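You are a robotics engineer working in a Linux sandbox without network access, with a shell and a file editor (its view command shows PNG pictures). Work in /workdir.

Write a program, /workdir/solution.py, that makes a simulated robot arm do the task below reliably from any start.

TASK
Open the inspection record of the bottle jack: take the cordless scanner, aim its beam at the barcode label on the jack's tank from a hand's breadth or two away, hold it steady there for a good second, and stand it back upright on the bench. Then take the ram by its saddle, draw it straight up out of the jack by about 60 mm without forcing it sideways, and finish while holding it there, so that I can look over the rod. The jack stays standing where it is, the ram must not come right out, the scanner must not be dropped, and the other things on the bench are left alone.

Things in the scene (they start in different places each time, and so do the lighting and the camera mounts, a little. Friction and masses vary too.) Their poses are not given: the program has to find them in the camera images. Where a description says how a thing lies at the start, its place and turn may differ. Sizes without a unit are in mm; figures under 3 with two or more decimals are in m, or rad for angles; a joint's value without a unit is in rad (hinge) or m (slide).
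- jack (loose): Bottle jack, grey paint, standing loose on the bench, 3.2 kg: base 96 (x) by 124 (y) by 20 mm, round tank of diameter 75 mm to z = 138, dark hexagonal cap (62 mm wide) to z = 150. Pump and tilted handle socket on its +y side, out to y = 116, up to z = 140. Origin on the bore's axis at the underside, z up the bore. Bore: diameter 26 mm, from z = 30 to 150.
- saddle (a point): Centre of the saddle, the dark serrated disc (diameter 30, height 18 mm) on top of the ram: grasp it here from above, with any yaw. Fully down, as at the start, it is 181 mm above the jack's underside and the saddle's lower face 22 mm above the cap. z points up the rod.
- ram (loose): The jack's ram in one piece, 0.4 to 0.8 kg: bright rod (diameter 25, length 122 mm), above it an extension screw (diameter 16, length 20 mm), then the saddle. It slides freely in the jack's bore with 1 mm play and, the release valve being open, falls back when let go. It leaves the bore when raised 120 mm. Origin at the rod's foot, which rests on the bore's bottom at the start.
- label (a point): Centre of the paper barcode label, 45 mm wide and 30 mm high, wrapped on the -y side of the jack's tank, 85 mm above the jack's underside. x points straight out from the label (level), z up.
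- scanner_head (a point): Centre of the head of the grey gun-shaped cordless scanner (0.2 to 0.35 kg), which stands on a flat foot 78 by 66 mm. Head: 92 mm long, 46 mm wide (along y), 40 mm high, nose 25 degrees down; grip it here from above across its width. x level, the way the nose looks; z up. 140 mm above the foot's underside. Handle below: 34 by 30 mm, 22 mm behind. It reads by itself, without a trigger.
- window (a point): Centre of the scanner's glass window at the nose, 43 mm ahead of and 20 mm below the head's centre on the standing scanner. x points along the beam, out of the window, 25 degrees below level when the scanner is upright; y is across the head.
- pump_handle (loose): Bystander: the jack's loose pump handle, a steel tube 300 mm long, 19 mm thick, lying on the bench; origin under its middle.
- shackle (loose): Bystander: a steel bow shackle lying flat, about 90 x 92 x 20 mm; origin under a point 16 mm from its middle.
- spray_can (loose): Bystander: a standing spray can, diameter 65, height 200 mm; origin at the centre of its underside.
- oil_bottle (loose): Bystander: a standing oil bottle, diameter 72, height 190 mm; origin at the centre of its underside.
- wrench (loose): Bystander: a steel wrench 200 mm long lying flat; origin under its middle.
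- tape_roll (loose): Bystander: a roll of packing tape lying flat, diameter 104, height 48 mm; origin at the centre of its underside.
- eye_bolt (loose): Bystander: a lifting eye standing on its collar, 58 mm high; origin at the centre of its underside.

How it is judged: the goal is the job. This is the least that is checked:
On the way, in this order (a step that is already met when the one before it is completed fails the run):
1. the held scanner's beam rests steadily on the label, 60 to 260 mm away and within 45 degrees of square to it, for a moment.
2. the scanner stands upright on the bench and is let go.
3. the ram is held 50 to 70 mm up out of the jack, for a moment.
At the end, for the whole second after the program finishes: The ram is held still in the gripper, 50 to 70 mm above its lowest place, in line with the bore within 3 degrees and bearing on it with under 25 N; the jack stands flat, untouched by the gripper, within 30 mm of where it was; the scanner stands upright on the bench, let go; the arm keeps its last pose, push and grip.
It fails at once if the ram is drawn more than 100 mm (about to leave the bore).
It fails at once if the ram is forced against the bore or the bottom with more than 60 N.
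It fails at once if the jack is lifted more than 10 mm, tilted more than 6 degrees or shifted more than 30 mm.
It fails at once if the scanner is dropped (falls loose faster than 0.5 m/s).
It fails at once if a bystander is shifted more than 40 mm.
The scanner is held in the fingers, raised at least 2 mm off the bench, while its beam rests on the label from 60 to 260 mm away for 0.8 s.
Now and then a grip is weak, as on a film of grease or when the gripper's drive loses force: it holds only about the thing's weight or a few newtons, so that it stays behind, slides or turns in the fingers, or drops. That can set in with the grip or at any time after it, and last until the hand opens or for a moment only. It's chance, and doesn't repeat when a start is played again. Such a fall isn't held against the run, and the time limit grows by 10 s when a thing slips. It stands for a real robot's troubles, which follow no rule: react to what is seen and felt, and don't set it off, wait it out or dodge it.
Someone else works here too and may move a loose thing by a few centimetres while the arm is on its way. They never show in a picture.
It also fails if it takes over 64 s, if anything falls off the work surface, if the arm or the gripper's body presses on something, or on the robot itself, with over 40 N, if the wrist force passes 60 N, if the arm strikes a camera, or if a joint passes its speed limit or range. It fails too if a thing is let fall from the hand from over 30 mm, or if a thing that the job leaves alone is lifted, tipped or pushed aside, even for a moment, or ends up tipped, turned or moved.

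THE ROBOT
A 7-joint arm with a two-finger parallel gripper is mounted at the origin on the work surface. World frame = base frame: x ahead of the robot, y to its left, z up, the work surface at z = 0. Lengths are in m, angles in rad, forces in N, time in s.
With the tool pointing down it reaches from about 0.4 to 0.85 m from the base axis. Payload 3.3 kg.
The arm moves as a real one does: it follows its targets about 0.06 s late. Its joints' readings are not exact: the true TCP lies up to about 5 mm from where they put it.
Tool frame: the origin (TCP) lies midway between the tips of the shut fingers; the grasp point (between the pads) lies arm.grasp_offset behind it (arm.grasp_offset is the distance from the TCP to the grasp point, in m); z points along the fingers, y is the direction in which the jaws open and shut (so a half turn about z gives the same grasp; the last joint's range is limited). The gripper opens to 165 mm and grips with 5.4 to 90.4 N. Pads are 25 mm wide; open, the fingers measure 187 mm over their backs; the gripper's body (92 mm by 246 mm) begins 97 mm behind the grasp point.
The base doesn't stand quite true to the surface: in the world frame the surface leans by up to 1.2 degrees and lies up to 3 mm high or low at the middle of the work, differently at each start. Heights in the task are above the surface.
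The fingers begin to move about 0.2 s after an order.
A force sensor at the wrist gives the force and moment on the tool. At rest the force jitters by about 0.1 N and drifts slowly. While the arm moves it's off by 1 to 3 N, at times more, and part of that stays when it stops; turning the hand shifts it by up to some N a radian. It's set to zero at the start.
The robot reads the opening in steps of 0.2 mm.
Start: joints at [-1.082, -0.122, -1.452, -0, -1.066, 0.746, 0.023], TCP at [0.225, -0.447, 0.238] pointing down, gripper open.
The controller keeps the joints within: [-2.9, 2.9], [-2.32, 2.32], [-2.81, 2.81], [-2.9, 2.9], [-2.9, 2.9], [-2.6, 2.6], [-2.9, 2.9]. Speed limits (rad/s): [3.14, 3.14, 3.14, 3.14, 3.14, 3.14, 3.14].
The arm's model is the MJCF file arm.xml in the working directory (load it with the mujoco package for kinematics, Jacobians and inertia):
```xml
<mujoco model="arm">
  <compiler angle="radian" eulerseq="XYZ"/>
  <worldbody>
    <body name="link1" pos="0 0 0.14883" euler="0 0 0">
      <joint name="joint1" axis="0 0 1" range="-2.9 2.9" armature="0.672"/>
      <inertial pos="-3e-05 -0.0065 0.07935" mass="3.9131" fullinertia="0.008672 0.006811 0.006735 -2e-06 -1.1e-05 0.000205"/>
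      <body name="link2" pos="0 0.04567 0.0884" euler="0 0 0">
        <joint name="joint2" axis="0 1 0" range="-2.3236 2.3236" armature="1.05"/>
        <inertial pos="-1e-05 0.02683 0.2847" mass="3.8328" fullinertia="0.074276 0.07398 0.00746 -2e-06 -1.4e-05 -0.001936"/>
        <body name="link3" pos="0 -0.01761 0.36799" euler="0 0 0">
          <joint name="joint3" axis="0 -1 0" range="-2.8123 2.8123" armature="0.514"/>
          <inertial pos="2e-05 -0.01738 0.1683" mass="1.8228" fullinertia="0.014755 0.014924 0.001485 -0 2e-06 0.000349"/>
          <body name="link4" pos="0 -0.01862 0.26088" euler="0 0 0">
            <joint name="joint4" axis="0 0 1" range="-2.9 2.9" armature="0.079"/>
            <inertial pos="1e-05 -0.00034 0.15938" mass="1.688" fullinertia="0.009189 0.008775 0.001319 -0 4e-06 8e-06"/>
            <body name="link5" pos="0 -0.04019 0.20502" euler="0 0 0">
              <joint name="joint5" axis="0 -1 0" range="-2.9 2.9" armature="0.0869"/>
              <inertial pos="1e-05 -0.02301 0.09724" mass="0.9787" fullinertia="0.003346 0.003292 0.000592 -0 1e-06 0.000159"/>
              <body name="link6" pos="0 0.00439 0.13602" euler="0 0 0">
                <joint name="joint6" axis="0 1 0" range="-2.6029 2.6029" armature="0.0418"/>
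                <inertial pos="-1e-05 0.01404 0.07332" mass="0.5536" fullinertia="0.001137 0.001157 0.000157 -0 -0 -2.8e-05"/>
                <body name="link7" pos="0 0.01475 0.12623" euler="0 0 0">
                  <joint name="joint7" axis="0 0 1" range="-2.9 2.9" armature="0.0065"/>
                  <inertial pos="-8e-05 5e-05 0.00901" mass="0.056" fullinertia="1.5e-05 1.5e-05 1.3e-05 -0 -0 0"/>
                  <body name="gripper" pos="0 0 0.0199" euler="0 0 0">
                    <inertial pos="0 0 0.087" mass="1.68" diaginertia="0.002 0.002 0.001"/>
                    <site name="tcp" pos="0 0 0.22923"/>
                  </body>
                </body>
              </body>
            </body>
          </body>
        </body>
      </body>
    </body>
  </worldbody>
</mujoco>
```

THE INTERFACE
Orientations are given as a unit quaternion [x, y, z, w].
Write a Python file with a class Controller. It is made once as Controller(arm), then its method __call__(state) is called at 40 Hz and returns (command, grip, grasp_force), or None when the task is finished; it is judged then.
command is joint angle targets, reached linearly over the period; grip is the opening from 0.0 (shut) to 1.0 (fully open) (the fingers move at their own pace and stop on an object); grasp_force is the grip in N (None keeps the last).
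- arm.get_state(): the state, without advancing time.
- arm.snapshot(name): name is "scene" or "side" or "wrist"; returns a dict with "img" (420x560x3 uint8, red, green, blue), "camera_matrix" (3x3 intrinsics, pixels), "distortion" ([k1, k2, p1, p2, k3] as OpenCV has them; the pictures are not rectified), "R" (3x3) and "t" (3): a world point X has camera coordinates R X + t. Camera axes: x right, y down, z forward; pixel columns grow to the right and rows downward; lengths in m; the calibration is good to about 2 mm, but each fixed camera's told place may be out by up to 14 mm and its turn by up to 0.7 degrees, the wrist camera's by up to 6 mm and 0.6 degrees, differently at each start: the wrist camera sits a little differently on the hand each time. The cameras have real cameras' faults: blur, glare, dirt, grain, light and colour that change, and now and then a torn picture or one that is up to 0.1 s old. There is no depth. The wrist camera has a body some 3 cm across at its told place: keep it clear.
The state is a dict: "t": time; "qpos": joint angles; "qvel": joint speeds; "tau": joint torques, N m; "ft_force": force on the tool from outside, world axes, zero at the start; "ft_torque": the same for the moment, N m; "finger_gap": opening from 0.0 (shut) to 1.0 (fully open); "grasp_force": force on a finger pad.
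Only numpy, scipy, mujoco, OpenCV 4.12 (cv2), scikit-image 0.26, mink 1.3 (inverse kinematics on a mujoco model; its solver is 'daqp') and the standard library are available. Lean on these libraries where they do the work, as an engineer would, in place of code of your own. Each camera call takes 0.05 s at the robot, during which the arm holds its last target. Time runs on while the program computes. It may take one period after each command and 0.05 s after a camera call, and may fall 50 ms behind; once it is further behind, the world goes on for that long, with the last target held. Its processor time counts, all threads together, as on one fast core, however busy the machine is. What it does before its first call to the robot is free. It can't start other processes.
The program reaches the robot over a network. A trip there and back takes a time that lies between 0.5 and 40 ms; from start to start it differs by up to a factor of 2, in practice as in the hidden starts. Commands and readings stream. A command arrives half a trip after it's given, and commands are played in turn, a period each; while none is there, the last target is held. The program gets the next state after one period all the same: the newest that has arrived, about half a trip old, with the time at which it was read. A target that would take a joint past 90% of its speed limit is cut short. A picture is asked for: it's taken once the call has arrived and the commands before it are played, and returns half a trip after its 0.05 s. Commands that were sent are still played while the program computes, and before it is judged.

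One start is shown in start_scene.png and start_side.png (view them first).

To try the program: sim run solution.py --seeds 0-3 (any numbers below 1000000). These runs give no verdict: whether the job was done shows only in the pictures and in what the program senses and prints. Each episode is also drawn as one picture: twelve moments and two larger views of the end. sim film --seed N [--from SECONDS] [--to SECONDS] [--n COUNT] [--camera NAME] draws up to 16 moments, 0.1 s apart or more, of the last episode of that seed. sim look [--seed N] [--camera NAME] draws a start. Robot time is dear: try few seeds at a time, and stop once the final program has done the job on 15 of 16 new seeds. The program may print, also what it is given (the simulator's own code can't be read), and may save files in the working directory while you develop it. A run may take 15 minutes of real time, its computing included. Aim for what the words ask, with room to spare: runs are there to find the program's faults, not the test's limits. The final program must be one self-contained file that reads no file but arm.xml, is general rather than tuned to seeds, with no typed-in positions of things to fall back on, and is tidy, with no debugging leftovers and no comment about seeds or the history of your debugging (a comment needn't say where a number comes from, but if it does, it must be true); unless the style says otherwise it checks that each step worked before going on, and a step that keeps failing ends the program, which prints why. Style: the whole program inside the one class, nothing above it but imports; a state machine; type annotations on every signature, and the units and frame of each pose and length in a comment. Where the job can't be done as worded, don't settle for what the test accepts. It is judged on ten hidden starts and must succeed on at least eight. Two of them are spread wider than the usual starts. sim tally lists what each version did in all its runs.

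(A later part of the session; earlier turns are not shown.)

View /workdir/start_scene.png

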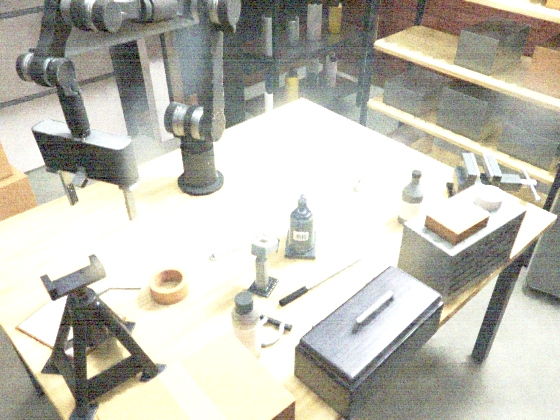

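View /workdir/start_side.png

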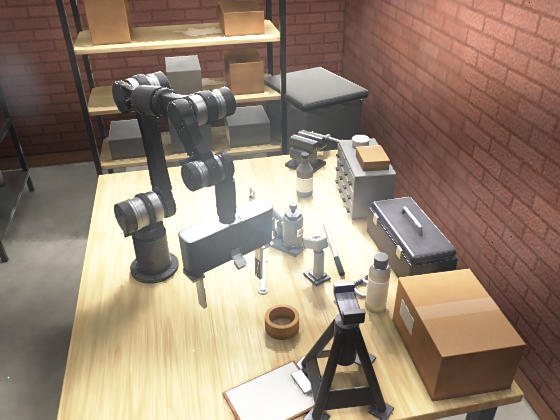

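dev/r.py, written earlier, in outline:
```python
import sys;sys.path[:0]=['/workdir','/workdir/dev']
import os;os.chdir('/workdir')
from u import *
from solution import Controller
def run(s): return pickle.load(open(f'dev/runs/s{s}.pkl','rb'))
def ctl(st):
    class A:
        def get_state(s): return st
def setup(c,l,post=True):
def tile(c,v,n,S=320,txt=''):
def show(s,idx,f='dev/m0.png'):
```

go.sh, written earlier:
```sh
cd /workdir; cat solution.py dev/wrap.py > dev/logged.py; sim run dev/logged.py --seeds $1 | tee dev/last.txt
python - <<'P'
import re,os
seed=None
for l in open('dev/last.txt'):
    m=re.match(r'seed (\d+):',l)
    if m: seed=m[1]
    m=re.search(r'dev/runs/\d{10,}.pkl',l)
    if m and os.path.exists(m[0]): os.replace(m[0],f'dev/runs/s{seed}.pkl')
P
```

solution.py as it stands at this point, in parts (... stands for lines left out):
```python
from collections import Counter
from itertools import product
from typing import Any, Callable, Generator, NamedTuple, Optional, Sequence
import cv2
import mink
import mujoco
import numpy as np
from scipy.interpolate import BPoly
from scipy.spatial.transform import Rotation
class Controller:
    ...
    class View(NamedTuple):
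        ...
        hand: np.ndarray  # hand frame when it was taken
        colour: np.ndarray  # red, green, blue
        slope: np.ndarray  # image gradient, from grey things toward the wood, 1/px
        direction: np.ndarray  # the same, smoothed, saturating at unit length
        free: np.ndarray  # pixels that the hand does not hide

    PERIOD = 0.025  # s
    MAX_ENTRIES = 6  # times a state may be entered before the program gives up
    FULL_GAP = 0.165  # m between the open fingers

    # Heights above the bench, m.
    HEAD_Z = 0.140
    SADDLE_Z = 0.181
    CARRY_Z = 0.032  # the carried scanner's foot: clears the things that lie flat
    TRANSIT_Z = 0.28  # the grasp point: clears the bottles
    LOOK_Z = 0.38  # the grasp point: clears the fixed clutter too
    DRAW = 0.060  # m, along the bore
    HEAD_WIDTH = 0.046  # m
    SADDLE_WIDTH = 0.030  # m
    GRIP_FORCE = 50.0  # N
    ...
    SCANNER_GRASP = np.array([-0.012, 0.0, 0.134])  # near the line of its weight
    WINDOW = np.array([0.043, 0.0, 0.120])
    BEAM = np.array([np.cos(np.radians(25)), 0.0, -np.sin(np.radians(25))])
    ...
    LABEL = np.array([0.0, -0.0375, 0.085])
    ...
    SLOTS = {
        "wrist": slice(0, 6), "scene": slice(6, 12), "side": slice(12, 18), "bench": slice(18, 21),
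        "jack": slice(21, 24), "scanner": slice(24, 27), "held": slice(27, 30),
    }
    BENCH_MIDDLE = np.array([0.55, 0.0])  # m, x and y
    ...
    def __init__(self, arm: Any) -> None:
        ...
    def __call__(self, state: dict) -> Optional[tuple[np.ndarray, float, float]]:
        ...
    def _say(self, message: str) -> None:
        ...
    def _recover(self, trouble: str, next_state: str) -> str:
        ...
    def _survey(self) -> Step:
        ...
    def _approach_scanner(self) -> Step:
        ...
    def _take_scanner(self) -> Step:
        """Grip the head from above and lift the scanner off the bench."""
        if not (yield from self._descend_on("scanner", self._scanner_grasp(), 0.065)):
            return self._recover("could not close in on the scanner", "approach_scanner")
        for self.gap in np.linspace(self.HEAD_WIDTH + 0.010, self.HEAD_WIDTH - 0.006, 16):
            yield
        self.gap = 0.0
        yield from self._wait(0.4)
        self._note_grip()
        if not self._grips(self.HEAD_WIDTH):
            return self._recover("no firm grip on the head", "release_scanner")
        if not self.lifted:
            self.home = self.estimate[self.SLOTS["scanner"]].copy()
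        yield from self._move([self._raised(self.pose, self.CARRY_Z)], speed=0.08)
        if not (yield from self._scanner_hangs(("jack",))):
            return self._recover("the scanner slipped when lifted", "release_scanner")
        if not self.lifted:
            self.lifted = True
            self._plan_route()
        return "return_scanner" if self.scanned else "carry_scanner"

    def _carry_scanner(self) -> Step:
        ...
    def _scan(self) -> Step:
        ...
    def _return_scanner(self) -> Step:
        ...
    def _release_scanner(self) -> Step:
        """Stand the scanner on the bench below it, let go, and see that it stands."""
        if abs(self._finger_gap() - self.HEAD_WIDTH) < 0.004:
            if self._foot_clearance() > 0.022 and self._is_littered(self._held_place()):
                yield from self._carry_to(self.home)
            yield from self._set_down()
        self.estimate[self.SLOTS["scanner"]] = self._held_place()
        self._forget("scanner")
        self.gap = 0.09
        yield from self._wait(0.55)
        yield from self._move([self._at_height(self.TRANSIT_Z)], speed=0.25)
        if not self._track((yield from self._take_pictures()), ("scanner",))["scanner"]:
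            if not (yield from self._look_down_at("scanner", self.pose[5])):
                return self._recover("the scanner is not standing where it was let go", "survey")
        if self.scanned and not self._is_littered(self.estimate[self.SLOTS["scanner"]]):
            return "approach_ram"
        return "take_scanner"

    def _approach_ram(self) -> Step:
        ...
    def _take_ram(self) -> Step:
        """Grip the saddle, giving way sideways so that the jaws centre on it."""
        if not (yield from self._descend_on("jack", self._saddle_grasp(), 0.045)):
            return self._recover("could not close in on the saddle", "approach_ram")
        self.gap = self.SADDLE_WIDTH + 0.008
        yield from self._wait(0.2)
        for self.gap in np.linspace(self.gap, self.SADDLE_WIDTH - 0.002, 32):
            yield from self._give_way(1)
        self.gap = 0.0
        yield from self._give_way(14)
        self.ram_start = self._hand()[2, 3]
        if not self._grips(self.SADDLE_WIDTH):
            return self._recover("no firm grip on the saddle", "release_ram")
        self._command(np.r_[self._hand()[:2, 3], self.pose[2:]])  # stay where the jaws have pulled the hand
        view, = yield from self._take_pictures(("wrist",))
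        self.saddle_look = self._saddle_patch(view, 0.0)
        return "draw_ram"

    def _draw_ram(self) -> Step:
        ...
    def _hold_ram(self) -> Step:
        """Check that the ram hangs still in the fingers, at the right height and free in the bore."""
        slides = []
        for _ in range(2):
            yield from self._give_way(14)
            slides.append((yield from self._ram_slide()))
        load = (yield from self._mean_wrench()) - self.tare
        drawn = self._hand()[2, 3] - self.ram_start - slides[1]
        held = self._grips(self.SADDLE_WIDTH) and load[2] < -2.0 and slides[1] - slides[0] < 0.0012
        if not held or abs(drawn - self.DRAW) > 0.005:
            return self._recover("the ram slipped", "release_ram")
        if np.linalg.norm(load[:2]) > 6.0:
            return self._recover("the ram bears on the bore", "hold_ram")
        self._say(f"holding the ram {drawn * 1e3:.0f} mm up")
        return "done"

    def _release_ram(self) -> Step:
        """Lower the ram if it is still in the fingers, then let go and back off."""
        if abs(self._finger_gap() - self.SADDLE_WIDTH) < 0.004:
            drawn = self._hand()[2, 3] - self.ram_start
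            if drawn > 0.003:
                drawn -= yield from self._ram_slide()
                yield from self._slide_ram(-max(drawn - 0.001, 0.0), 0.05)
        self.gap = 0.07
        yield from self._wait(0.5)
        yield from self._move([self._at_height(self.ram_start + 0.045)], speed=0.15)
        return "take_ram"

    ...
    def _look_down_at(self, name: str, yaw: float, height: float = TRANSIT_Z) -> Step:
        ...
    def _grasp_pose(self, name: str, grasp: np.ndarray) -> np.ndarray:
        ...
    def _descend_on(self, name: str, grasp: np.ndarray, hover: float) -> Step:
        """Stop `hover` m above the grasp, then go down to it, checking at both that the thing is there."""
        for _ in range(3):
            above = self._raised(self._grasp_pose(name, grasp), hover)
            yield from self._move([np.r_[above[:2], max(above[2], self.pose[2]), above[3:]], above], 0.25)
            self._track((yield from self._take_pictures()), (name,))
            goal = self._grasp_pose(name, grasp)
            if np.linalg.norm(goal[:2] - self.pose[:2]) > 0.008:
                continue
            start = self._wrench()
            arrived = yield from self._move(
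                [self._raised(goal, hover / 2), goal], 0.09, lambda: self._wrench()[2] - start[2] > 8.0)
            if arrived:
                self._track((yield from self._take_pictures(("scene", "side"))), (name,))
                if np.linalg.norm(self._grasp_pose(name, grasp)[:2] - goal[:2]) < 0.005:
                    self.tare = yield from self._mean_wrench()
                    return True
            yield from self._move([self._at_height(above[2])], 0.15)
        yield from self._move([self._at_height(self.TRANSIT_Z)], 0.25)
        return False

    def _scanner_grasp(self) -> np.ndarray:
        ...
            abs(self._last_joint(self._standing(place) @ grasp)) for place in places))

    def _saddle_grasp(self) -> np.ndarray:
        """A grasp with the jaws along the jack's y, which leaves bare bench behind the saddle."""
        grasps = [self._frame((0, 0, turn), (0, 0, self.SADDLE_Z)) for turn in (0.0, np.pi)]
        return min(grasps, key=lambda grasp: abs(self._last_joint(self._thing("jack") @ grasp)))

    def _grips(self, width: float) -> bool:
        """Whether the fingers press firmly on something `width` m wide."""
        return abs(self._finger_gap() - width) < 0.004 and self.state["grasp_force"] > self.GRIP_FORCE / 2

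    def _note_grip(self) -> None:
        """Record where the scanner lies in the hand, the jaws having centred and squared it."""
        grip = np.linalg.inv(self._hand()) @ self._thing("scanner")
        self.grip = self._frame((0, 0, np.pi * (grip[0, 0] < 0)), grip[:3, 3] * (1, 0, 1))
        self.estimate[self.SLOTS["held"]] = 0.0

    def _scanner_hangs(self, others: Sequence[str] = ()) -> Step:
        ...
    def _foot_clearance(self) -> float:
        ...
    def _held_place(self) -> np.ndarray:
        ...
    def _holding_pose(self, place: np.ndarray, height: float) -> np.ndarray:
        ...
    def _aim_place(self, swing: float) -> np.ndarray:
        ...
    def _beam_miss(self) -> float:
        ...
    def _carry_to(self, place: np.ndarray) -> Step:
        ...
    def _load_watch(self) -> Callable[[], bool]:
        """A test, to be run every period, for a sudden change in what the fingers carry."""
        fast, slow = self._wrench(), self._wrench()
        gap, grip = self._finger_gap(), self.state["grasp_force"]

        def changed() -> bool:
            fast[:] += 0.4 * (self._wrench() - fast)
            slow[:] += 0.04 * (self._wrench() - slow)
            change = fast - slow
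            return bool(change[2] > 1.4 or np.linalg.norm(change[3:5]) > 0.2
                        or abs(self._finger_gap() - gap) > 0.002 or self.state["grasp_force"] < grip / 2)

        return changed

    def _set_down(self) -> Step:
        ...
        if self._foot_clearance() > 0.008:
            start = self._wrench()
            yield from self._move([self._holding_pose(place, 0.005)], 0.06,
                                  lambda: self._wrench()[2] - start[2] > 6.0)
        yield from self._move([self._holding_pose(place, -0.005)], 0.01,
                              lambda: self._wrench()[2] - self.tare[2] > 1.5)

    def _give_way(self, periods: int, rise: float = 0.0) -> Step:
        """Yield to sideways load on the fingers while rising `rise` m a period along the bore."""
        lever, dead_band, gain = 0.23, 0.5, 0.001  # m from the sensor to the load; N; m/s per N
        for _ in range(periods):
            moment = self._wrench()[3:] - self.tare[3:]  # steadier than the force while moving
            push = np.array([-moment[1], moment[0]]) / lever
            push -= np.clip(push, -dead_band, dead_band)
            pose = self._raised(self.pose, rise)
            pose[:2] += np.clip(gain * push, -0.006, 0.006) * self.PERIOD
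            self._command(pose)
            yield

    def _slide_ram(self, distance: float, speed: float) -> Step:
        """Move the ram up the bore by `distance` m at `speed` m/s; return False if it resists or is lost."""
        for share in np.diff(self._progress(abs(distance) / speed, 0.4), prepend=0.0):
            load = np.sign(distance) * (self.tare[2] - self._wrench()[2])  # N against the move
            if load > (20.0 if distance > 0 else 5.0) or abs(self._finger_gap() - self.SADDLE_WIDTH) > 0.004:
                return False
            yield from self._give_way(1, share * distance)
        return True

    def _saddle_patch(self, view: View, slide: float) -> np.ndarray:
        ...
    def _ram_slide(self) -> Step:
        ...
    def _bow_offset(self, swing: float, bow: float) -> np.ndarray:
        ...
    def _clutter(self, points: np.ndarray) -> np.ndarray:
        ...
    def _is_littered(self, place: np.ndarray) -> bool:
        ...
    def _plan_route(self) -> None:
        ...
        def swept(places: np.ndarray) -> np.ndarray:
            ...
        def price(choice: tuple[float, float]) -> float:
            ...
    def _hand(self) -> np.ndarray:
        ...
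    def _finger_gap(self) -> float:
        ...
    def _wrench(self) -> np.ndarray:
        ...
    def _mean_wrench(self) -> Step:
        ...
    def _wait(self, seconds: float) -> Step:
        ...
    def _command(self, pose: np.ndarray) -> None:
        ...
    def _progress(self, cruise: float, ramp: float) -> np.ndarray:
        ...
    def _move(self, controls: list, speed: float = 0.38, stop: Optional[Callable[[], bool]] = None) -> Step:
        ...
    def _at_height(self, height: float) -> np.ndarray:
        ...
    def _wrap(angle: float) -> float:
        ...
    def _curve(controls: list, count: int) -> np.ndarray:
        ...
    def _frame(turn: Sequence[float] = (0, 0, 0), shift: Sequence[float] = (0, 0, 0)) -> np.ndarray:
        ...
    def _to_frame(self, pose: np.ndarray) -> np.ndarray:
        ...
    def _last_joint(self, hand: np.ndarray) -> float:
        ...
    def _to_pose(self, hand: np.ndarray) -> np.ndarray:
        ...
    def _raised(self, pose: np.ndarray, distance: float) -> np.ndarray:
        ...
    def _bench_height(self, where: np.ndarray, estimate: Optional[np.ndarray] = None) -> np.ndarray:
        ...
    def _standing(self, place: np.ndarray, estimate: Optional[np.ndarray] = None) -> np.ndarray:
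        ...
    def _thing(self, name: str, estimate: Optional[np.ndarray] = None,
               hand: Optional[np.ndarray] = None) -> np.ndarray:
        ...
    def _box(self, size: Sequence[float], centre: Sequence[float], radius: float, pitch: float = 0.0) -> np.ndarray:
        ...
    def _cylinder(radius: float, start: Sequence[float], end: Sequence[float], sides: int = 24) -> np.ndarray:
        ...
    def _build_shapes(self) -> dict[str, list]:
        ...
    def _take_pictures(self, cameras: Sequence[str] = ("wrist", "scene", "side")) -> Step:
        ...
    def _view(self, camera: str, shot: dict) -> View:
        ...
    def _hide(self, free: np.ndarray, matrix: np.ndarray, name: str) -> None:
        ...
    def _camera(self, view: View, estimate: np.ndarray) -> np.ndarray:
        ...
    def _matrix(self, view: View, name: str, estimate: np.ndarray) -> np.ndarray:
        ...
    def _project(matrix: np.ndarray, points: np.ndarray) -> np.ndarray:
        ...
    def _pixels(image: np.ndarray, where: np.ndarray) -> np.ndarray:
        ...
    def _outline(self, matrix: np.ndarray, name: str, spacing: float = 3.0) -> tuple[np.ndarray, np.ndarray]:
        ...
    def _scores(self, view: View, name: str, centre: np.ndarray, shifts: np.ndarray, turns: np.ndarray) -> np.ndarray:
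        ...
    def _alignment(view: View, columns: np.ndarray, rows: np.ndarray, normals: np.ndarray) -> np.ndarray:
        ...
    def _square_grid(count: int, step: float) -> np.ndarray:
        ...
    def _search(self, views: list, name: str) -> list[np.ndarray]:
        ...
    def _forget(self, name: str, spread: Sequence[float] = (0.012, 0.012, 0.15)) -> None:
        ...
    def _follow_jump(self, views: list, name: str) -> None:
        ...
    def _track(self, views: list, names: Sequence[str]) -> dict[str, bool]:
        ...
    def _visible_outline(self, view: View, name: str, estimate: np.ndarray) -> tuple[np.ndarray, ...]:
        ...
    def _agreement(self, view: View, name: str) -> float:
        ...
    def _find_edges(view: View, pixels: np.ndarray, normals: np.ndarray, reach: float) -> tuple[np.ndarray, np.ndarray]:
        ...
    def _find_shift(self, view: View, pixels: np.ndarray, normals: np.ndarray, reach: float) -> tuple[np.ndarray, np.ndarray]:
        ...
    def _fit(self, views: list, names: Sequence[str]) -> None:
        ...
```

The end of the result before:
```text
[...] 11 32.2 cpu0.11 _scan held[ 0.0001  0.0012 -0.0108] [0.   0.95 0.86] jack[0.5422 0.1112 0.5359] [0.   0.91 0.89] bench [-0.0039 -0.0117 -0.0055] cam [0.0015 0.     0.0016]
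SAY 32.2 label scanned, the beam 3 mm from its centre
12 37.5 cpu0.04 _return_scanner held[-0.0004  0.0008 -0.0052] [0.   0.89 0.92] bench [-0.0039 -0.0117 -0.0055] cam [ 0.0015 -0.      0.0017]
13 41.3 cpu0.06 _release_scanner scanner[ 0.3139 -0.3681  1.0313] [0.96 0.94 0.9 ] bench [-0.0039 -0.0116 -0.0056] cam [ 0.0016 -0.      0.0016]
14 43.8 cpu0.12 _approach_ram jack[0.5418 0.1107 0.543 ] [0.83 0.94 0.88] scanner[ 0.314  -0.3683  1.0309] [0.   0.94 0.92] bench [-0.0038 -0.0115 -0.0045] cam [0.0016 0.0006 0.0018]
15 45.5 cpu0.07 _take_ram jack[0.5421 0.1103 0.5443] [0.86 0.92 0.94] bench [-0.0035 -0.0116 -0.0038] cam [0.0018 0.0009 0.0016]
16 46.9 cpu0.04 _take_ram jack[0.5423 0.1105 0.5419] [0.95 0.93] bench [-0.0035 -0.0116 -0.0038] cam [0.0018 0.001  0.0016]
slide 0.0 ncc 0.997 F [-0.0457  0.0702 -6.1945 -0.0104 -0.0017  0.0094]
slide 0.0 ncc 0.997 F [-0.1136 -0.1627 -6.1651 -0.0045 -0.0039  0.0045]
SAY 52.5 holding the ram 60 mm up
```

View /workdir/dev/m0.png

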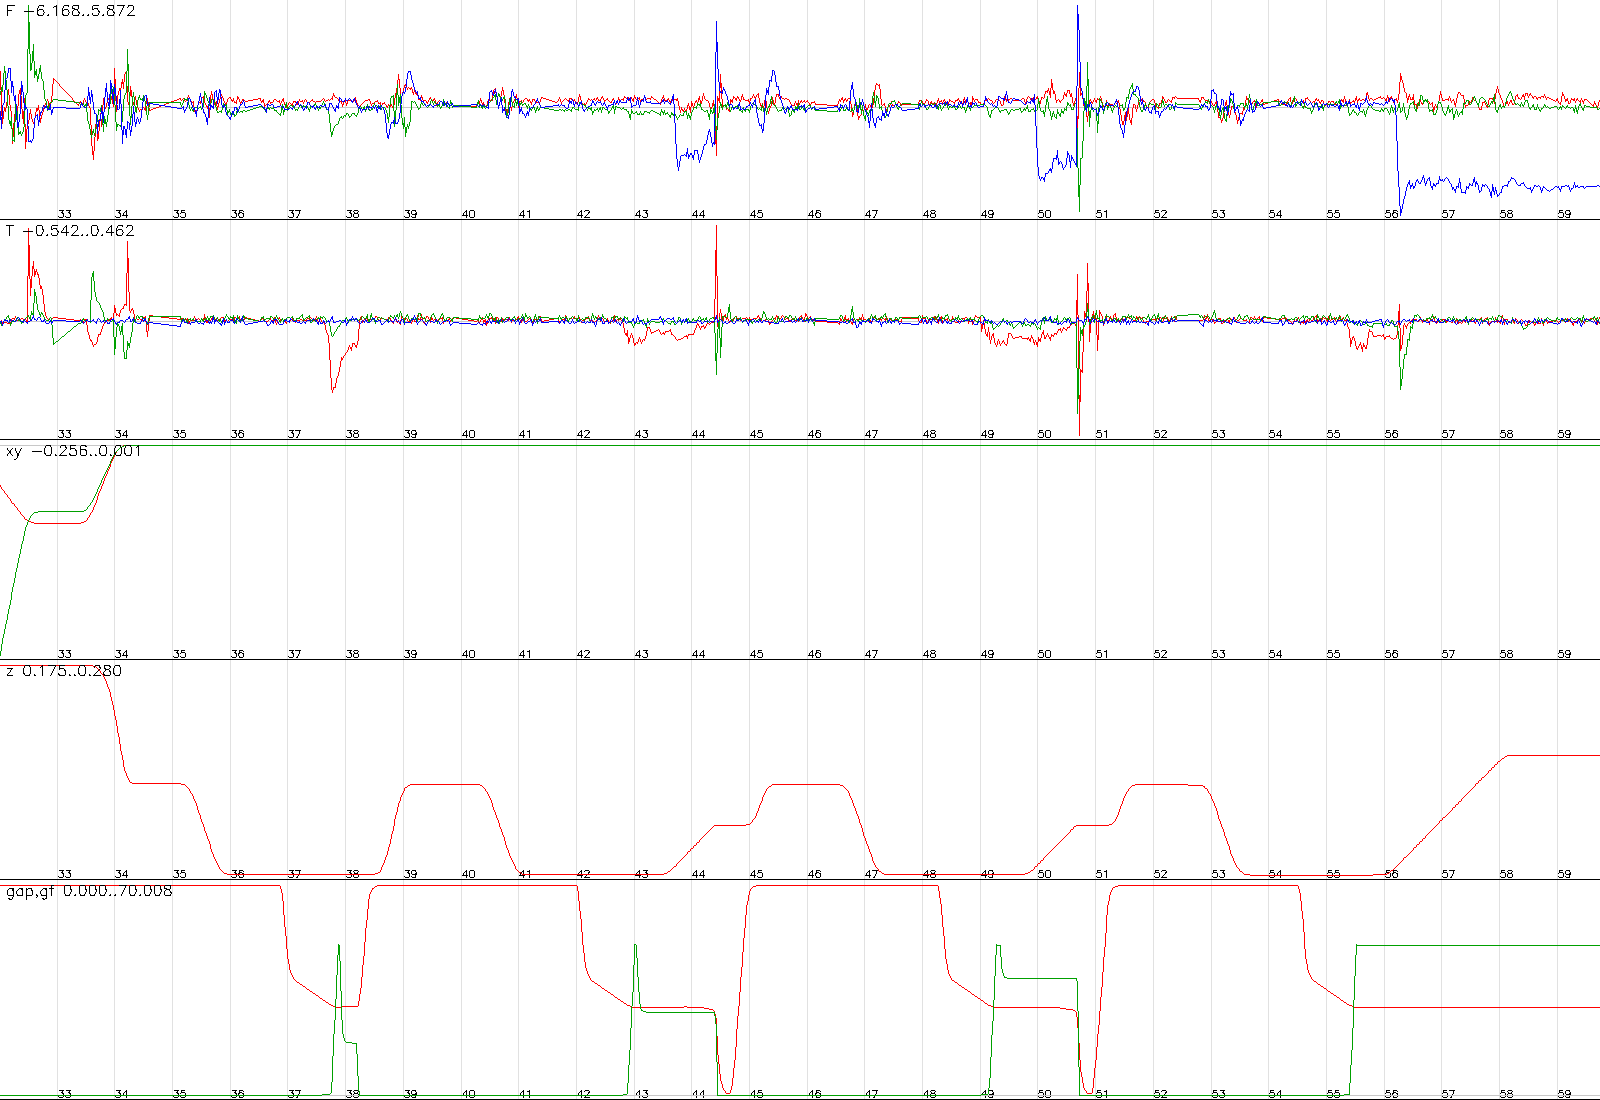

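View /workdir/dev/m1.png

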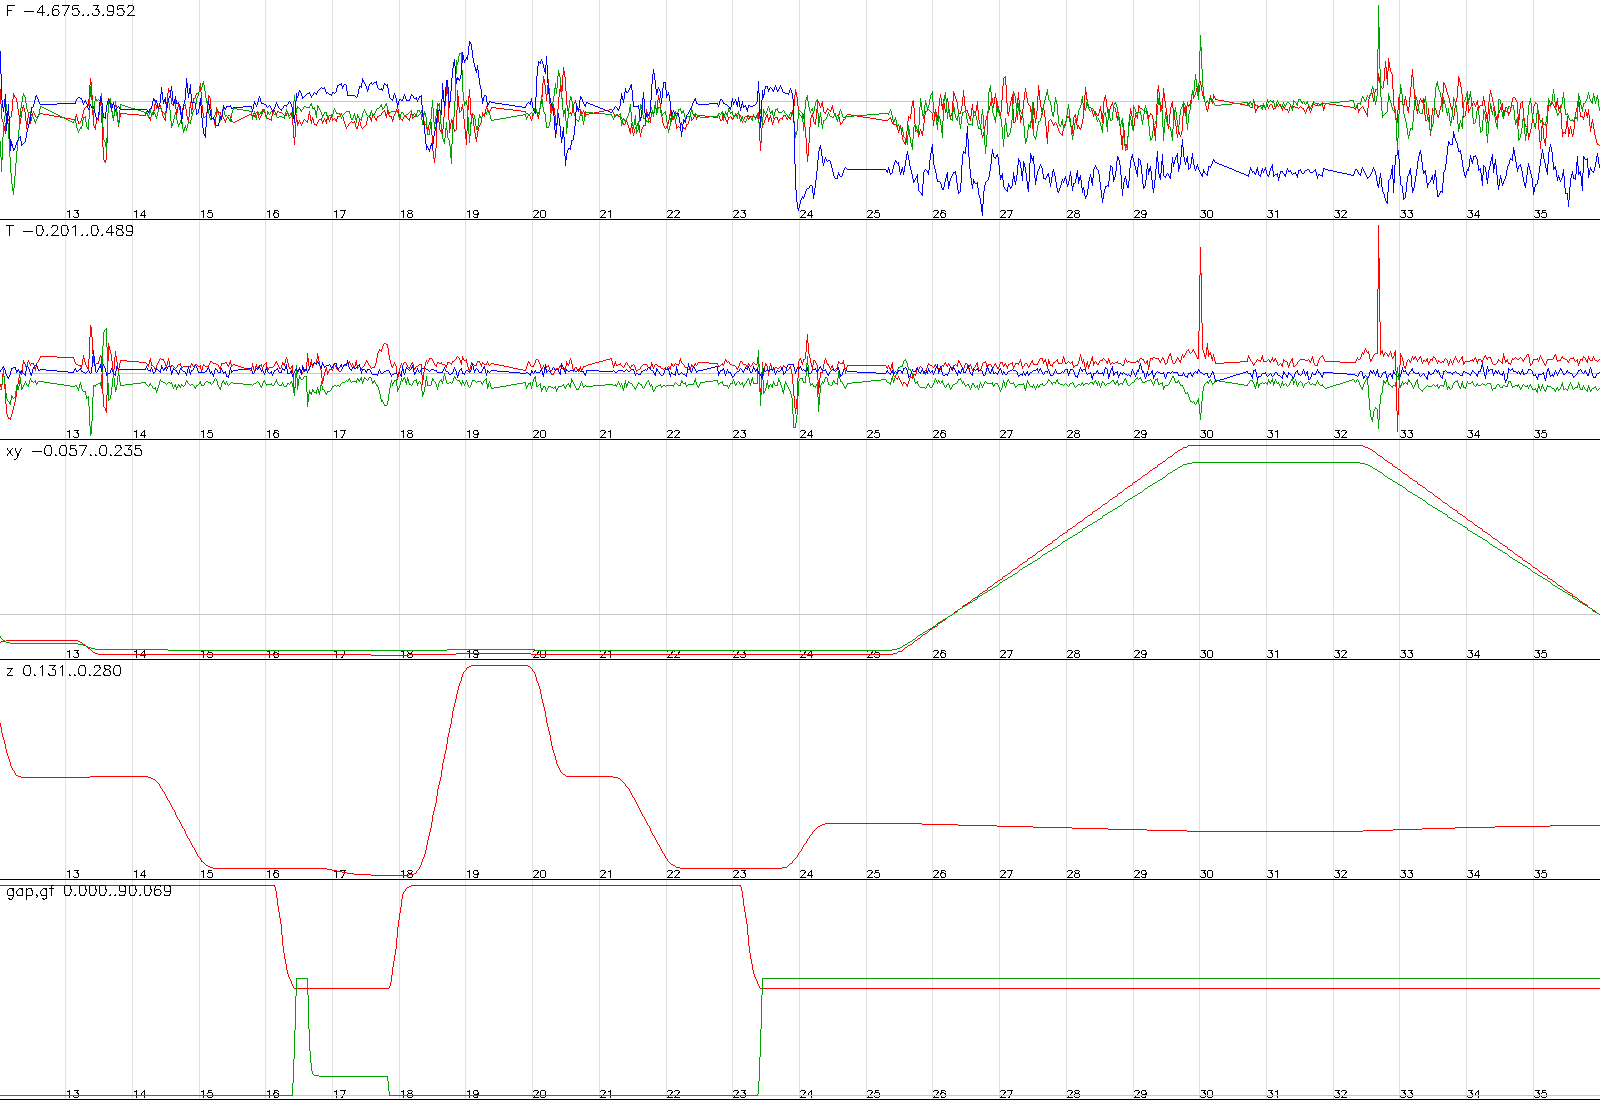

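```bash
cd /workdir; python - <<'E'
s=open('solution.py').read()
def rep(a,b):
    global s
    assert s.count(a)==1,(s.count(a),a)
    s=s.replace(a,b)
def between(a,b,new):
    global s
    i=s.index(a);j=s.index(b,i);s=s[:i]+new+s[j:]
rep("MAX_ENTRIES = 6","MAX_ENTRIES = 7")
rep("> self.GRIP_FORCE / 2","> 0.85 * self.GRIP_FORCE")
rep('''        gap, grip = self._finger_gap(), self.state["grasp_force"]
''','''        was_firm = self._grips(self.HEAD_WIDTH)
''')
rep('''                        or abs(self._finger_gap() - gap) > 0.002 or self.state["grasp_force"] < grip / 2)''','''                        or self._grips(self.HEAD_WIDTH) != was_firm)''')
between('        for self.gap in np.linspace(self.HEAD_WIDTH','        if not self.lifted:\n            self.home','''        firm = yield from self._grip(self.HEAD_WIDTH, 0.04, self._wait)
        self._note_grip()
        if not firm:
            return self._recover("no firm grip on the head", "release_scanner")
''')
between('        self.gap = self.SADDLE_WIDTH + 0.008','        self._command(np.r_[self._hand()','''        firm = yield from self._grip(self.SADDLE_WIDTH, 0.013, self._give_way)
        self.ram_start = self._hand()[2, 3]
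        if not firm:
            return self._recover("no firm grip on the saddle", "release_ram")
''')
rep('''    def _note_grip(''','''    def _grip(self, width: float, speed: float, hold: Callable[[float], Step]) -> Step:
        """Shut the fingers on something `width` m wide, the last of the way at `speed` m/s.

        `hold` runs the arm meanwhile. A weak grip is taken anew; returns whether it ends up firm.
        """
        for attempt in range(3):
            if attempt:
                self._say("the grip is weak; taking it anew")
                self.gap = width + 0.03
                yield from hold(0.4)
            self.gap = width + 0.008
            yield from hold(0.15)
            while self.gap > width - 0.002:
                self.gap -= speed * self.PERIOD
                yield from hold(self.PERIOD)
            self.gap = 0.0
            yield from hold(0.5)
            if self._grips(width) or not self._spans(width):
                break
        return self._grips(width)

    def _note_grip(''')
between('    def _grips(','    def _grip(','''    def _spans(self, width: float) -> bool:
        """Whether the fingers are about `width` m apart."""
        return abs(self._finger_gap() - width) < 0.004

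    def _grips(self, width: float) -> bool:
        """Whether the fingers press firmly on something `width` m wide."""
        return self._spans(width) and self.state["grasp_force"] > 0.85 * self.GRIP_FORCE

''')
rep("if abs(self._finger_gap() - self.HEAD_WIDTH) < 0.004:","if self._spans(self.HEAD_WIDTH):")
rep("if abs(self._finger_gap() - self.SADDLE_WIDTH) < 0.004:","if self._spans(self.SADDLE_WIDTH):")
rep("or abs(self._finger_gap() - self.SADDLE_WIDTH) > 0.004:","or not self._spans(self.SADDLE_WIDTH):")
rep('''    def _give_way(self, periods: int, rise: float = 0.0) -> Step:
        """Yield to sideways load on the fingers while rising `rise` m a period along the bore."""''','''    def _give_way(self, seconds: float, rise: float = 0.0) -> Step:
        """Yield to sideways load on the fingers, while rising `rise` m a period along the bore."""''')
rep("for _ in range(periods):","for _ in self._wait(seconds):")
rep("self._give_way(1, share * distance)","self._give_way(self.PERIOD, share * distance)")
rep("self._give_way(14)","self._give_way(0.35)")
rep('''            yield from self._move([np.r_[above[:2], max(above[2], self.pose[2]), above[3:]], above], 0.25)
''','''            if np.linalg.norm(above[:3] - self.pose[:3]) > 0.003:
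                yield from self._move([np.r_[above[:2], max(above[2], self.pose[2]), above[3:]], above], 0.25)
''')
open('solution.py','w').write(s)
E
cat > dev/inject.py <<'E'

_Logged = Controller
class Controller(_Logged):
    """dev only: lets the thing slip, and hides that from the finger readings as grease would."""
    def __init__(s,arm):
        s.todo=list(PLAN);s.t0=None;s.act=None;super().__init__(arm)
        gs=arm.get_state
        class A:
            snapshot=staticmethod(arm.snapshot)
            def get_state(_): return s.fake(gs())
        s.arm=A()
    def fake(s,st):
        if s.act and st['t']<s.act[0]+.6: return dict(st,grasp_force=50.,finger_gap=s.act[2])
        return st
    def __call__(s,st):
        r=super().__call__(s.fake(st))
        if r is None: return r
        if s.act and (s.gap>0 or st['t']>s.act[0]+.6): s.act=None
        if s.todo and not s.act and s.step.__name__==s.todo[0][0]:
            s.t0=s.t0 or st['t']
            if st['t']>s.t0+s.todo[0][1]:
                s.act=(st['t']+s.todo[0][2],st['finger_gap']+s.todo[0][3]/165,st['finger_gap']);print('INJECT',st['t'],s.todo.pop(0));s.t0=None
        if s.act and st['t']<s.act[0]: return r[0],s.act[1],r[2]
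        return r
E
sed -e 's#cat solution.py dev/wrap.py >#(cat solution.py dev/wrap.py; echo "PLAN=$2"; cat dev/inject.py) >#' dev/go.sh > dev/goi.sh
bash dev/goi.sh 16 '[("_carry_scanner",1.0,99,1.0),("_draw_ram",1.2,.05,0.5)]'
bash dev/goi.sh 17 '[("_scan",0.6,.075,0.5),("_return_scanner",1.2,99,1.0),("_hold_ram",0.,.075,0.5)]'
```

```text
seed 16: ran (57.21 s, 3.07 s of it while the program computed)
  peaks (forces smoothed over 0.04 s; joint_speed as a share of its limit): {'wrist_N': 5.23, 'joint_speed': 0.79}; upsets: ['scanner was moved 20 mm at 9.9 s']
  printed:
    10.9 jump scanner [ 0.02  -0.004  0.   ]
    INJECT 16.6583 ('_carry_scanner', 1.0, 99, 1.0)
    17.5 jump held [-0.004 -0.032  0.   ]
     17.5 s: the scanner slipped on the way; going to 'release_scanner'
    25.7 jump held [ 0.004 -0.036  0.   ]
     25.7 s: the scanner slipped on the way; going to 'release_scanner'
     37.9 s: label scanned, the beam 2 mm from its centre
    INJECT 53.1833 ('_draw_ram', 1.2, 0.05, 0.5)
     55.9 s: holding the ram 59 mm up
    dev/runs/1799224131601472227.pkl
seed 16 drawn, picture: /workdir/pics/film_26_16.png
1 run
seed 17: ran (46.51 s, 2.73 s of it while the program computed)
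  peaks (forces smoothed over 0.04 s; joint_speed as a share of its limit): {'wrist_N': 7.61, 'joint_speed': 0.66}
  printed:
    INJECT 17.6583 ('_scan', 0.6, 0.075, 0.5)
     19.1 s: label scanned, the beam 2 mm from its centre
    INJECT 20.05 ('_return_scanner', 1.2, 99, 1.0)
    20.8 jump held [ 0.    -0.036  0.   ]
     20.8 s: the scanner slipped on the way back; going to 'release_scanner'
    INJECT 43.7667 ('_hold_ram', 0.0, 0.075, 0.5)
     45.2 s: holding the ram 59 mm up
    dev/runs/1799224197212743742.pkl
seed 17 drawn, picture: /workdir/pics/film_27_17.png
1 run
```

```bash
cd /workdir; python dev/r.py 16 17| cut -c1-170; cd dev; python -c "
from r import *
forces(16,14,32)"; cd ..; sim film --seed 16 --from 16.6 --to 27 --n 16
```

View /workdir/dev/m1.png

```text
0 4.8 cpu0.07 _survey jack[0.4354 0.096  0.1329] [0.83 0.91 0.93] bench [-0.0007  0.0011 -0.0012] cam [-0.0016  0.0032  0.0009]
1 7.6 cpu0.12 _survey jack[0.4357 0.0956 0.1336] [0.   0.97 0.  ] scanner[ 0.4903 -0.3256  1.8185] [0.96 0.72 0.93] bench [-0.0011  0.0022 -0.0016] cam [-0.0017  0.0041  
2 9.2 cpu0.16 _approach_scanner jack[0.4343 0.0953 0.133 ] [0.   0.96 0.89] scanner[ 0.4893 -0.3271  1.8212] [0.98 0.71 0.94] bench [-0.0011  0.0019 -0.0025] cam [-0.0025
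JUMP scanner [ 0.02  -0.004  0.   ]
3 10.9 cpu0.06 _take_scanner scanner[ 0.5066 -0.3296  1.8278] [0.84 0.78 0.88] bench [-0.0011  0.0012 -0.0023] cam [-0.0017  0.003  -0.0006]
4 12.0 cpu0.05 _take_scanner scanner[ 0.5074 -0.3296  1.828 ] [0.   0.78 0.92] bench [-0.0011  0.0008 -0.0021] cam [-0.0015  0.0031 -0.0007]
5 13.6 cpu0.03 _take_scanner scanner[ 0.5078 -0.3296  1.8285] [0.67 0.91] bench [-0.0012  0.0007 -0.002 ] cam [-0.0014  0.0031 -0.0008]
6 15.9 cpu0.11 _take_scanner held[0.0001 0.0006 0.0019] [0.   0.7  0.78] jack[0.4337 0.0954 0.1326] [0.   0.97 0.89] bench [-0.0014  0.0007 -0.002 ] cam [-0.0019  0.0031 
route 0.0 -0.06
JUMP held [-0.004 -0.032  0.   ]
7 17.5 cpu0.05 _carry_scanner held[-0.0048 -0.0315  0.0009] [0.   0.88 0.94] bench [-0.0014  0.0009 -0.0018] cam [-0.0019  0.0031 -0.001 ]
SAY 17.5 the scanner slipped on the way; going to 'release_scanner'
8 19.8 cpu0.06 _release_scanner scanner[ 0.5171 -0.2771  1.7642] [0.96 0.87 0.9 ] bench [-0.0014  0.0008 -0.0018] cam [-0.0018  0.003  -0.0012]
9 21.1 cpu0.06 _take_scanner scanner[ 0.5174 -0.277   1.7639] [0.   0.91 0.9 ] bench [-0.0014  0.0007 -0.0017] cam [-0.0018  0.003  -0.0012]
10 22.7 cpu0.04 _take_scanner scanner[ 0.5176 -0.277   1.7611] [0.85 0.89] bench [-0.0014  0.0007 -0.0017] cam [-0.0018  0.003  -0.0012]
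11 25.1 cpu0.11 _take_scanner held[-0.0002  0.0008 -0.0011] [0.   0.84 0.86] jack[0.4333 0.0958 0.1345] [0.   0.97 0.89] bench [-0.0016  0.0008 -0.0016] cam [-0.002   0.0
JUMP held [ 0.004 -0.036  0.   ]
12 25.7 cpu0.05 _carry_scanner held[ 0.0016 -0.0305 -0.0107] [0.   0.81 0.87] bench [-0.002   0.0009 -0.0015] cam [-0.002   0.003  -0.0018]
SAY 25.7 the scanner slipped on the way; going to 'release_scanner'
13 28.1 cpu0.06 _release_scanner scanner[ 0.5185 -0.2757  1.7683] [0.91 0.85 0.9 ] bench [-0.002   0.0008 -0.0014] cam [-0.002   0.003  -0.0018]
14 29.4 cpu0.06 _take_scanner scanner[ 0.5187 -0.2758  1.7671] [0.   0.88 0.88] bench [-0.002   0.0007 -0.0013] cam [-0.002   0.0031 -0.0018]
15 31.0 cpu0.04 _take_scanner scanner[ 0.5187 -0.2758  1.7646] [0.81 0.91] bench [-0.002   0.0006 -0.0013] cam [-0.0019  0.0031 -0.0018]
16 33.4 cpu0.10 _take_scanner held[ 0.0001  0.0006 -0.0004] [0.   0.89 0.89] jack[0.4331 0.0959 0.1358] [0.   0.99 0.89] bench [-0.0021  0.0007 -0.0012] cam [-0.0021  0.0
17 36.3 cpu0.10 _scan held[ 0.0003  0.0011 -0.0081] [0.   0.77 0.75] jack[0.4331 0.0959 0.1356] [0.   0.98 0.  ] bench [-0.0022  0.0007 -0.0012] cam [-0.0021  0.0031 -0.0
18 37.9 cpu0.10 _scan held[ 0.0004  0.0012 -0.0077] [0.   0.76 0.8 ] jack[0.4331 0.096  0.1361] [0.   0.98 0.  ] bench [-0.0023  0.0008 -0.0012] cam [-0.0022  0.0031 -0.0
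SAY 37.9 label scanned, the beam 2 mm from its centre
19 41.3 cpu0.05 _return_scanner held[ 0.0001  0.0003 -0.0017] [0.   0.74 0.78] bench [-0.0022  0.0009 -0.0011] cam [-0.0023  0.003  -0.002 ]
20 45.1 cpu0.06 _release_scanner scanner[ 0.5083 -0.3301  1.8338] [0.91 0.81 0.91] bench [-0.0022  0.0008 -0.001 ] cam [-0.0022  0.003  -0.002 ]
21 47.0 cpu0.13 _approach_ram jack[0.4328 0.0962 0.1331] [0.85 0.96 0.91] scanner[ 0.5086 -0.33    1.8328] [0.   0.77 0.91] bench [-0.0021  0.0009 -0.0008] cam [-0.0023  
22 48.7 cpu0.09 _take_ram jack[0.4326 0.0961 0.1362] [0.69 0.93 0.91] bench [-0.0022  0.0007 -0.0012] cam [-0.0022  0.003  -0.0023]
23 50.2 cpu0.04 _take_ram jack[0.4327 0.0962 0.1365] [0.97 0.96] bench [-0.0023  0.0007 -0.0012] cam [-0.0022  0.0031 -0.0023]
slide 0.0005 ncc 0.997 F [ 0.0498 -0.3312 -4.1523 -0.0125 -0.0172 -0.0165]
slide 0.0005 ncc 0.998 F [ 0.0139  0.1718 -4.4426 -0.007  -0.0072  0.0007]
SAY 55.9 holding the ram 59 mm up
0 4.9 cpu0.07 _survey jack[ 0.4719 -0.0559  0.1496] [0.82 0.92 0.95] bench [-0.0007  0.0101  0.0139] cam [-0.0017  0.0002  0.    ]
1 7.5 cpu0.14 _survey jack[ 0.4726 -0.0565  0.1538] [0.   0.94 0.92] scanner[ 0.4321 -0.3865  1.703 ] [0.97 0.96 0.94] bench [-0.0013  0.0095  0.0155] cam [-0.0014 -0.000
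2 9.1 cpu0.12 _approach_scanner jack[ 0.472  -0.0565  0.1542] [0.   0.96 0.95] scanner[ 0.4312 -0.3872  1.7044] [0.94 0.96 0.94] bench [-0.0012  0.0096  0.0158] cam [-0.0
3 10.9 cpu0.04 _take_scanner scanner[ 0.4312 -0.3869  1.7054] [0.   0.99 0.94] bench [-0.0013  0.0095  0.0158] cam [-0.0024 -0.002  -0.0014]
4 12.5 cpu0.04 _take_scanner scanner[ 0.4312 -0.3867  1.7045] [0.93 0.98] bench [-0.0013  0.0095  0.0158] cam [-0.0024 -0.002  -0.0014]
5 14.9 cpu0.10 _take_scanner held[ 0.0005  0.0011 -0.0019] [0.   0.98 0.93] jack[ 0.4714 -0.0566  0.1555] [0.   0.95 0.  ] bench [-0.0017  0.0092  0.0157] cam [-0.0029 -0
route 0.0 0.0
6 17.5 cpu0.10 _scan held[0.0011 0.001  0.0016] [0.   0.91 0.81] jack[ 0.4712 -0.0567  0.1579] [0.   0.97 0.  ] bench [-0.0018  0.0091  0.0157] cam [-0.0032 -0.0019 -0.00
7 19.1 cpu0.12 _scan held[0.0015 0.0008 0.0038] [0.   0.89 0.84] jack[ 0.471  -0.0567  0.1602] [0.   0.95 0.  ] bench [-0.0018  0.009   0.0157] cam [-0.0034 -0.0019 -0.00
SAY 19.1 label scanned, the beam 2 mm from its centre
JUMP held [ 0.    -0.036  0.   ]
8 20.8 cpu0.05 _return_scanner held[-0.0004 -0.0322  0.0044] [0.   0.94 0.83] bench [-0.002   0.0088  0.0158] cam [-0.0035 -0.0019 -0.002 ]
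SAY 20.8 the scanner slipped on the way back; going to 'release_scanner'
9 23.7 cpu0.06 _release_scanner scanner[ 0.4633 -0.342   1.6949] [0.98 0.94 0.84] bench [-0.0019  0.0086  0.0162] cam [-0.0031 -0.0018 -0.0023]
10 25.1 cpu0.06 _take_scanner scanner[ 0.4638 -0.3423  1.6961] [0.   0.96 0.86] bench [-0.0019  0.0085  0.0163] cam [-0.0031 -0.0018 -0.0024]
11 26.7 cpu0.04 _take_scanner scanner[ 0.464  -0.3426  1.6962] [0.91 0.88] bench [-0.0019  0.0085  0.0163] cam [-0.003  -0.0018 -0.0024]
12 29.1 cpu0.10 _take_scanner held[ 0.      0.0005 -0.0002] [0.   0.96 0.82] jack[ 0.4708 -0.0563  0.1606] [0.   0.97 0.  ] bench [-0.002   0.0086  0.0163] cam [-0.0032 -
13 30.7 cpu0.04 _return_scanner held[-0.0004  0.001   0.0006] [0.   0.96 0.9 ] bench [-0.0021  0.0086  0.0164] cam [-0.0032 -0.0018 -0.0026]
14 34.5 cpu0.06 _release_scanner scanner[ 0.431  -0.3864  1.6998] [0.96 0.92 0.96] bench [-0.002   0.0085  0.0167] cam [-0.0031 -0.0018 -0.0027]
15 36.4 cpu0.12 _approach_ram jack[ 0.4702 -0.0558  0.1475] [0.85 0.96 0.91] scanner[ 0.4312 -0.3867  1.7005] [0.   0.93 0.99] bench [-0.0021  0.0085  0.0166] cam [-0.003
16 38.1 cpu0.08 _take_ram jack[ 0.4711 -0.056   0.174 ] [0.6  0.89 0.92] bench [-0.0019  0.0087  0.0173] cam [-0.0032 -0.0017 -0.0027]
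17 39.5 cpu0.04 _take_ram jack[ 0.471  -0.0559  0.1702] [0.92 0.89] bench [-0.0019  0.0087  0.0173] cam [-0.0032 -0.0017 -0.0027]
slide 0.0005 ncc 0.992 F [-0.0945 -0.1015 -6.2124  0.0079 -0.0199  0.0023]
slide 0.0005 ncc 0.991 F [-0.0839  0.0458 -6.2645 -0.0037 -0.0087  0.0037]
SAY 45.2 holding the ram 59 mm up
picture: /workdir/pics/part_0_16.png
```

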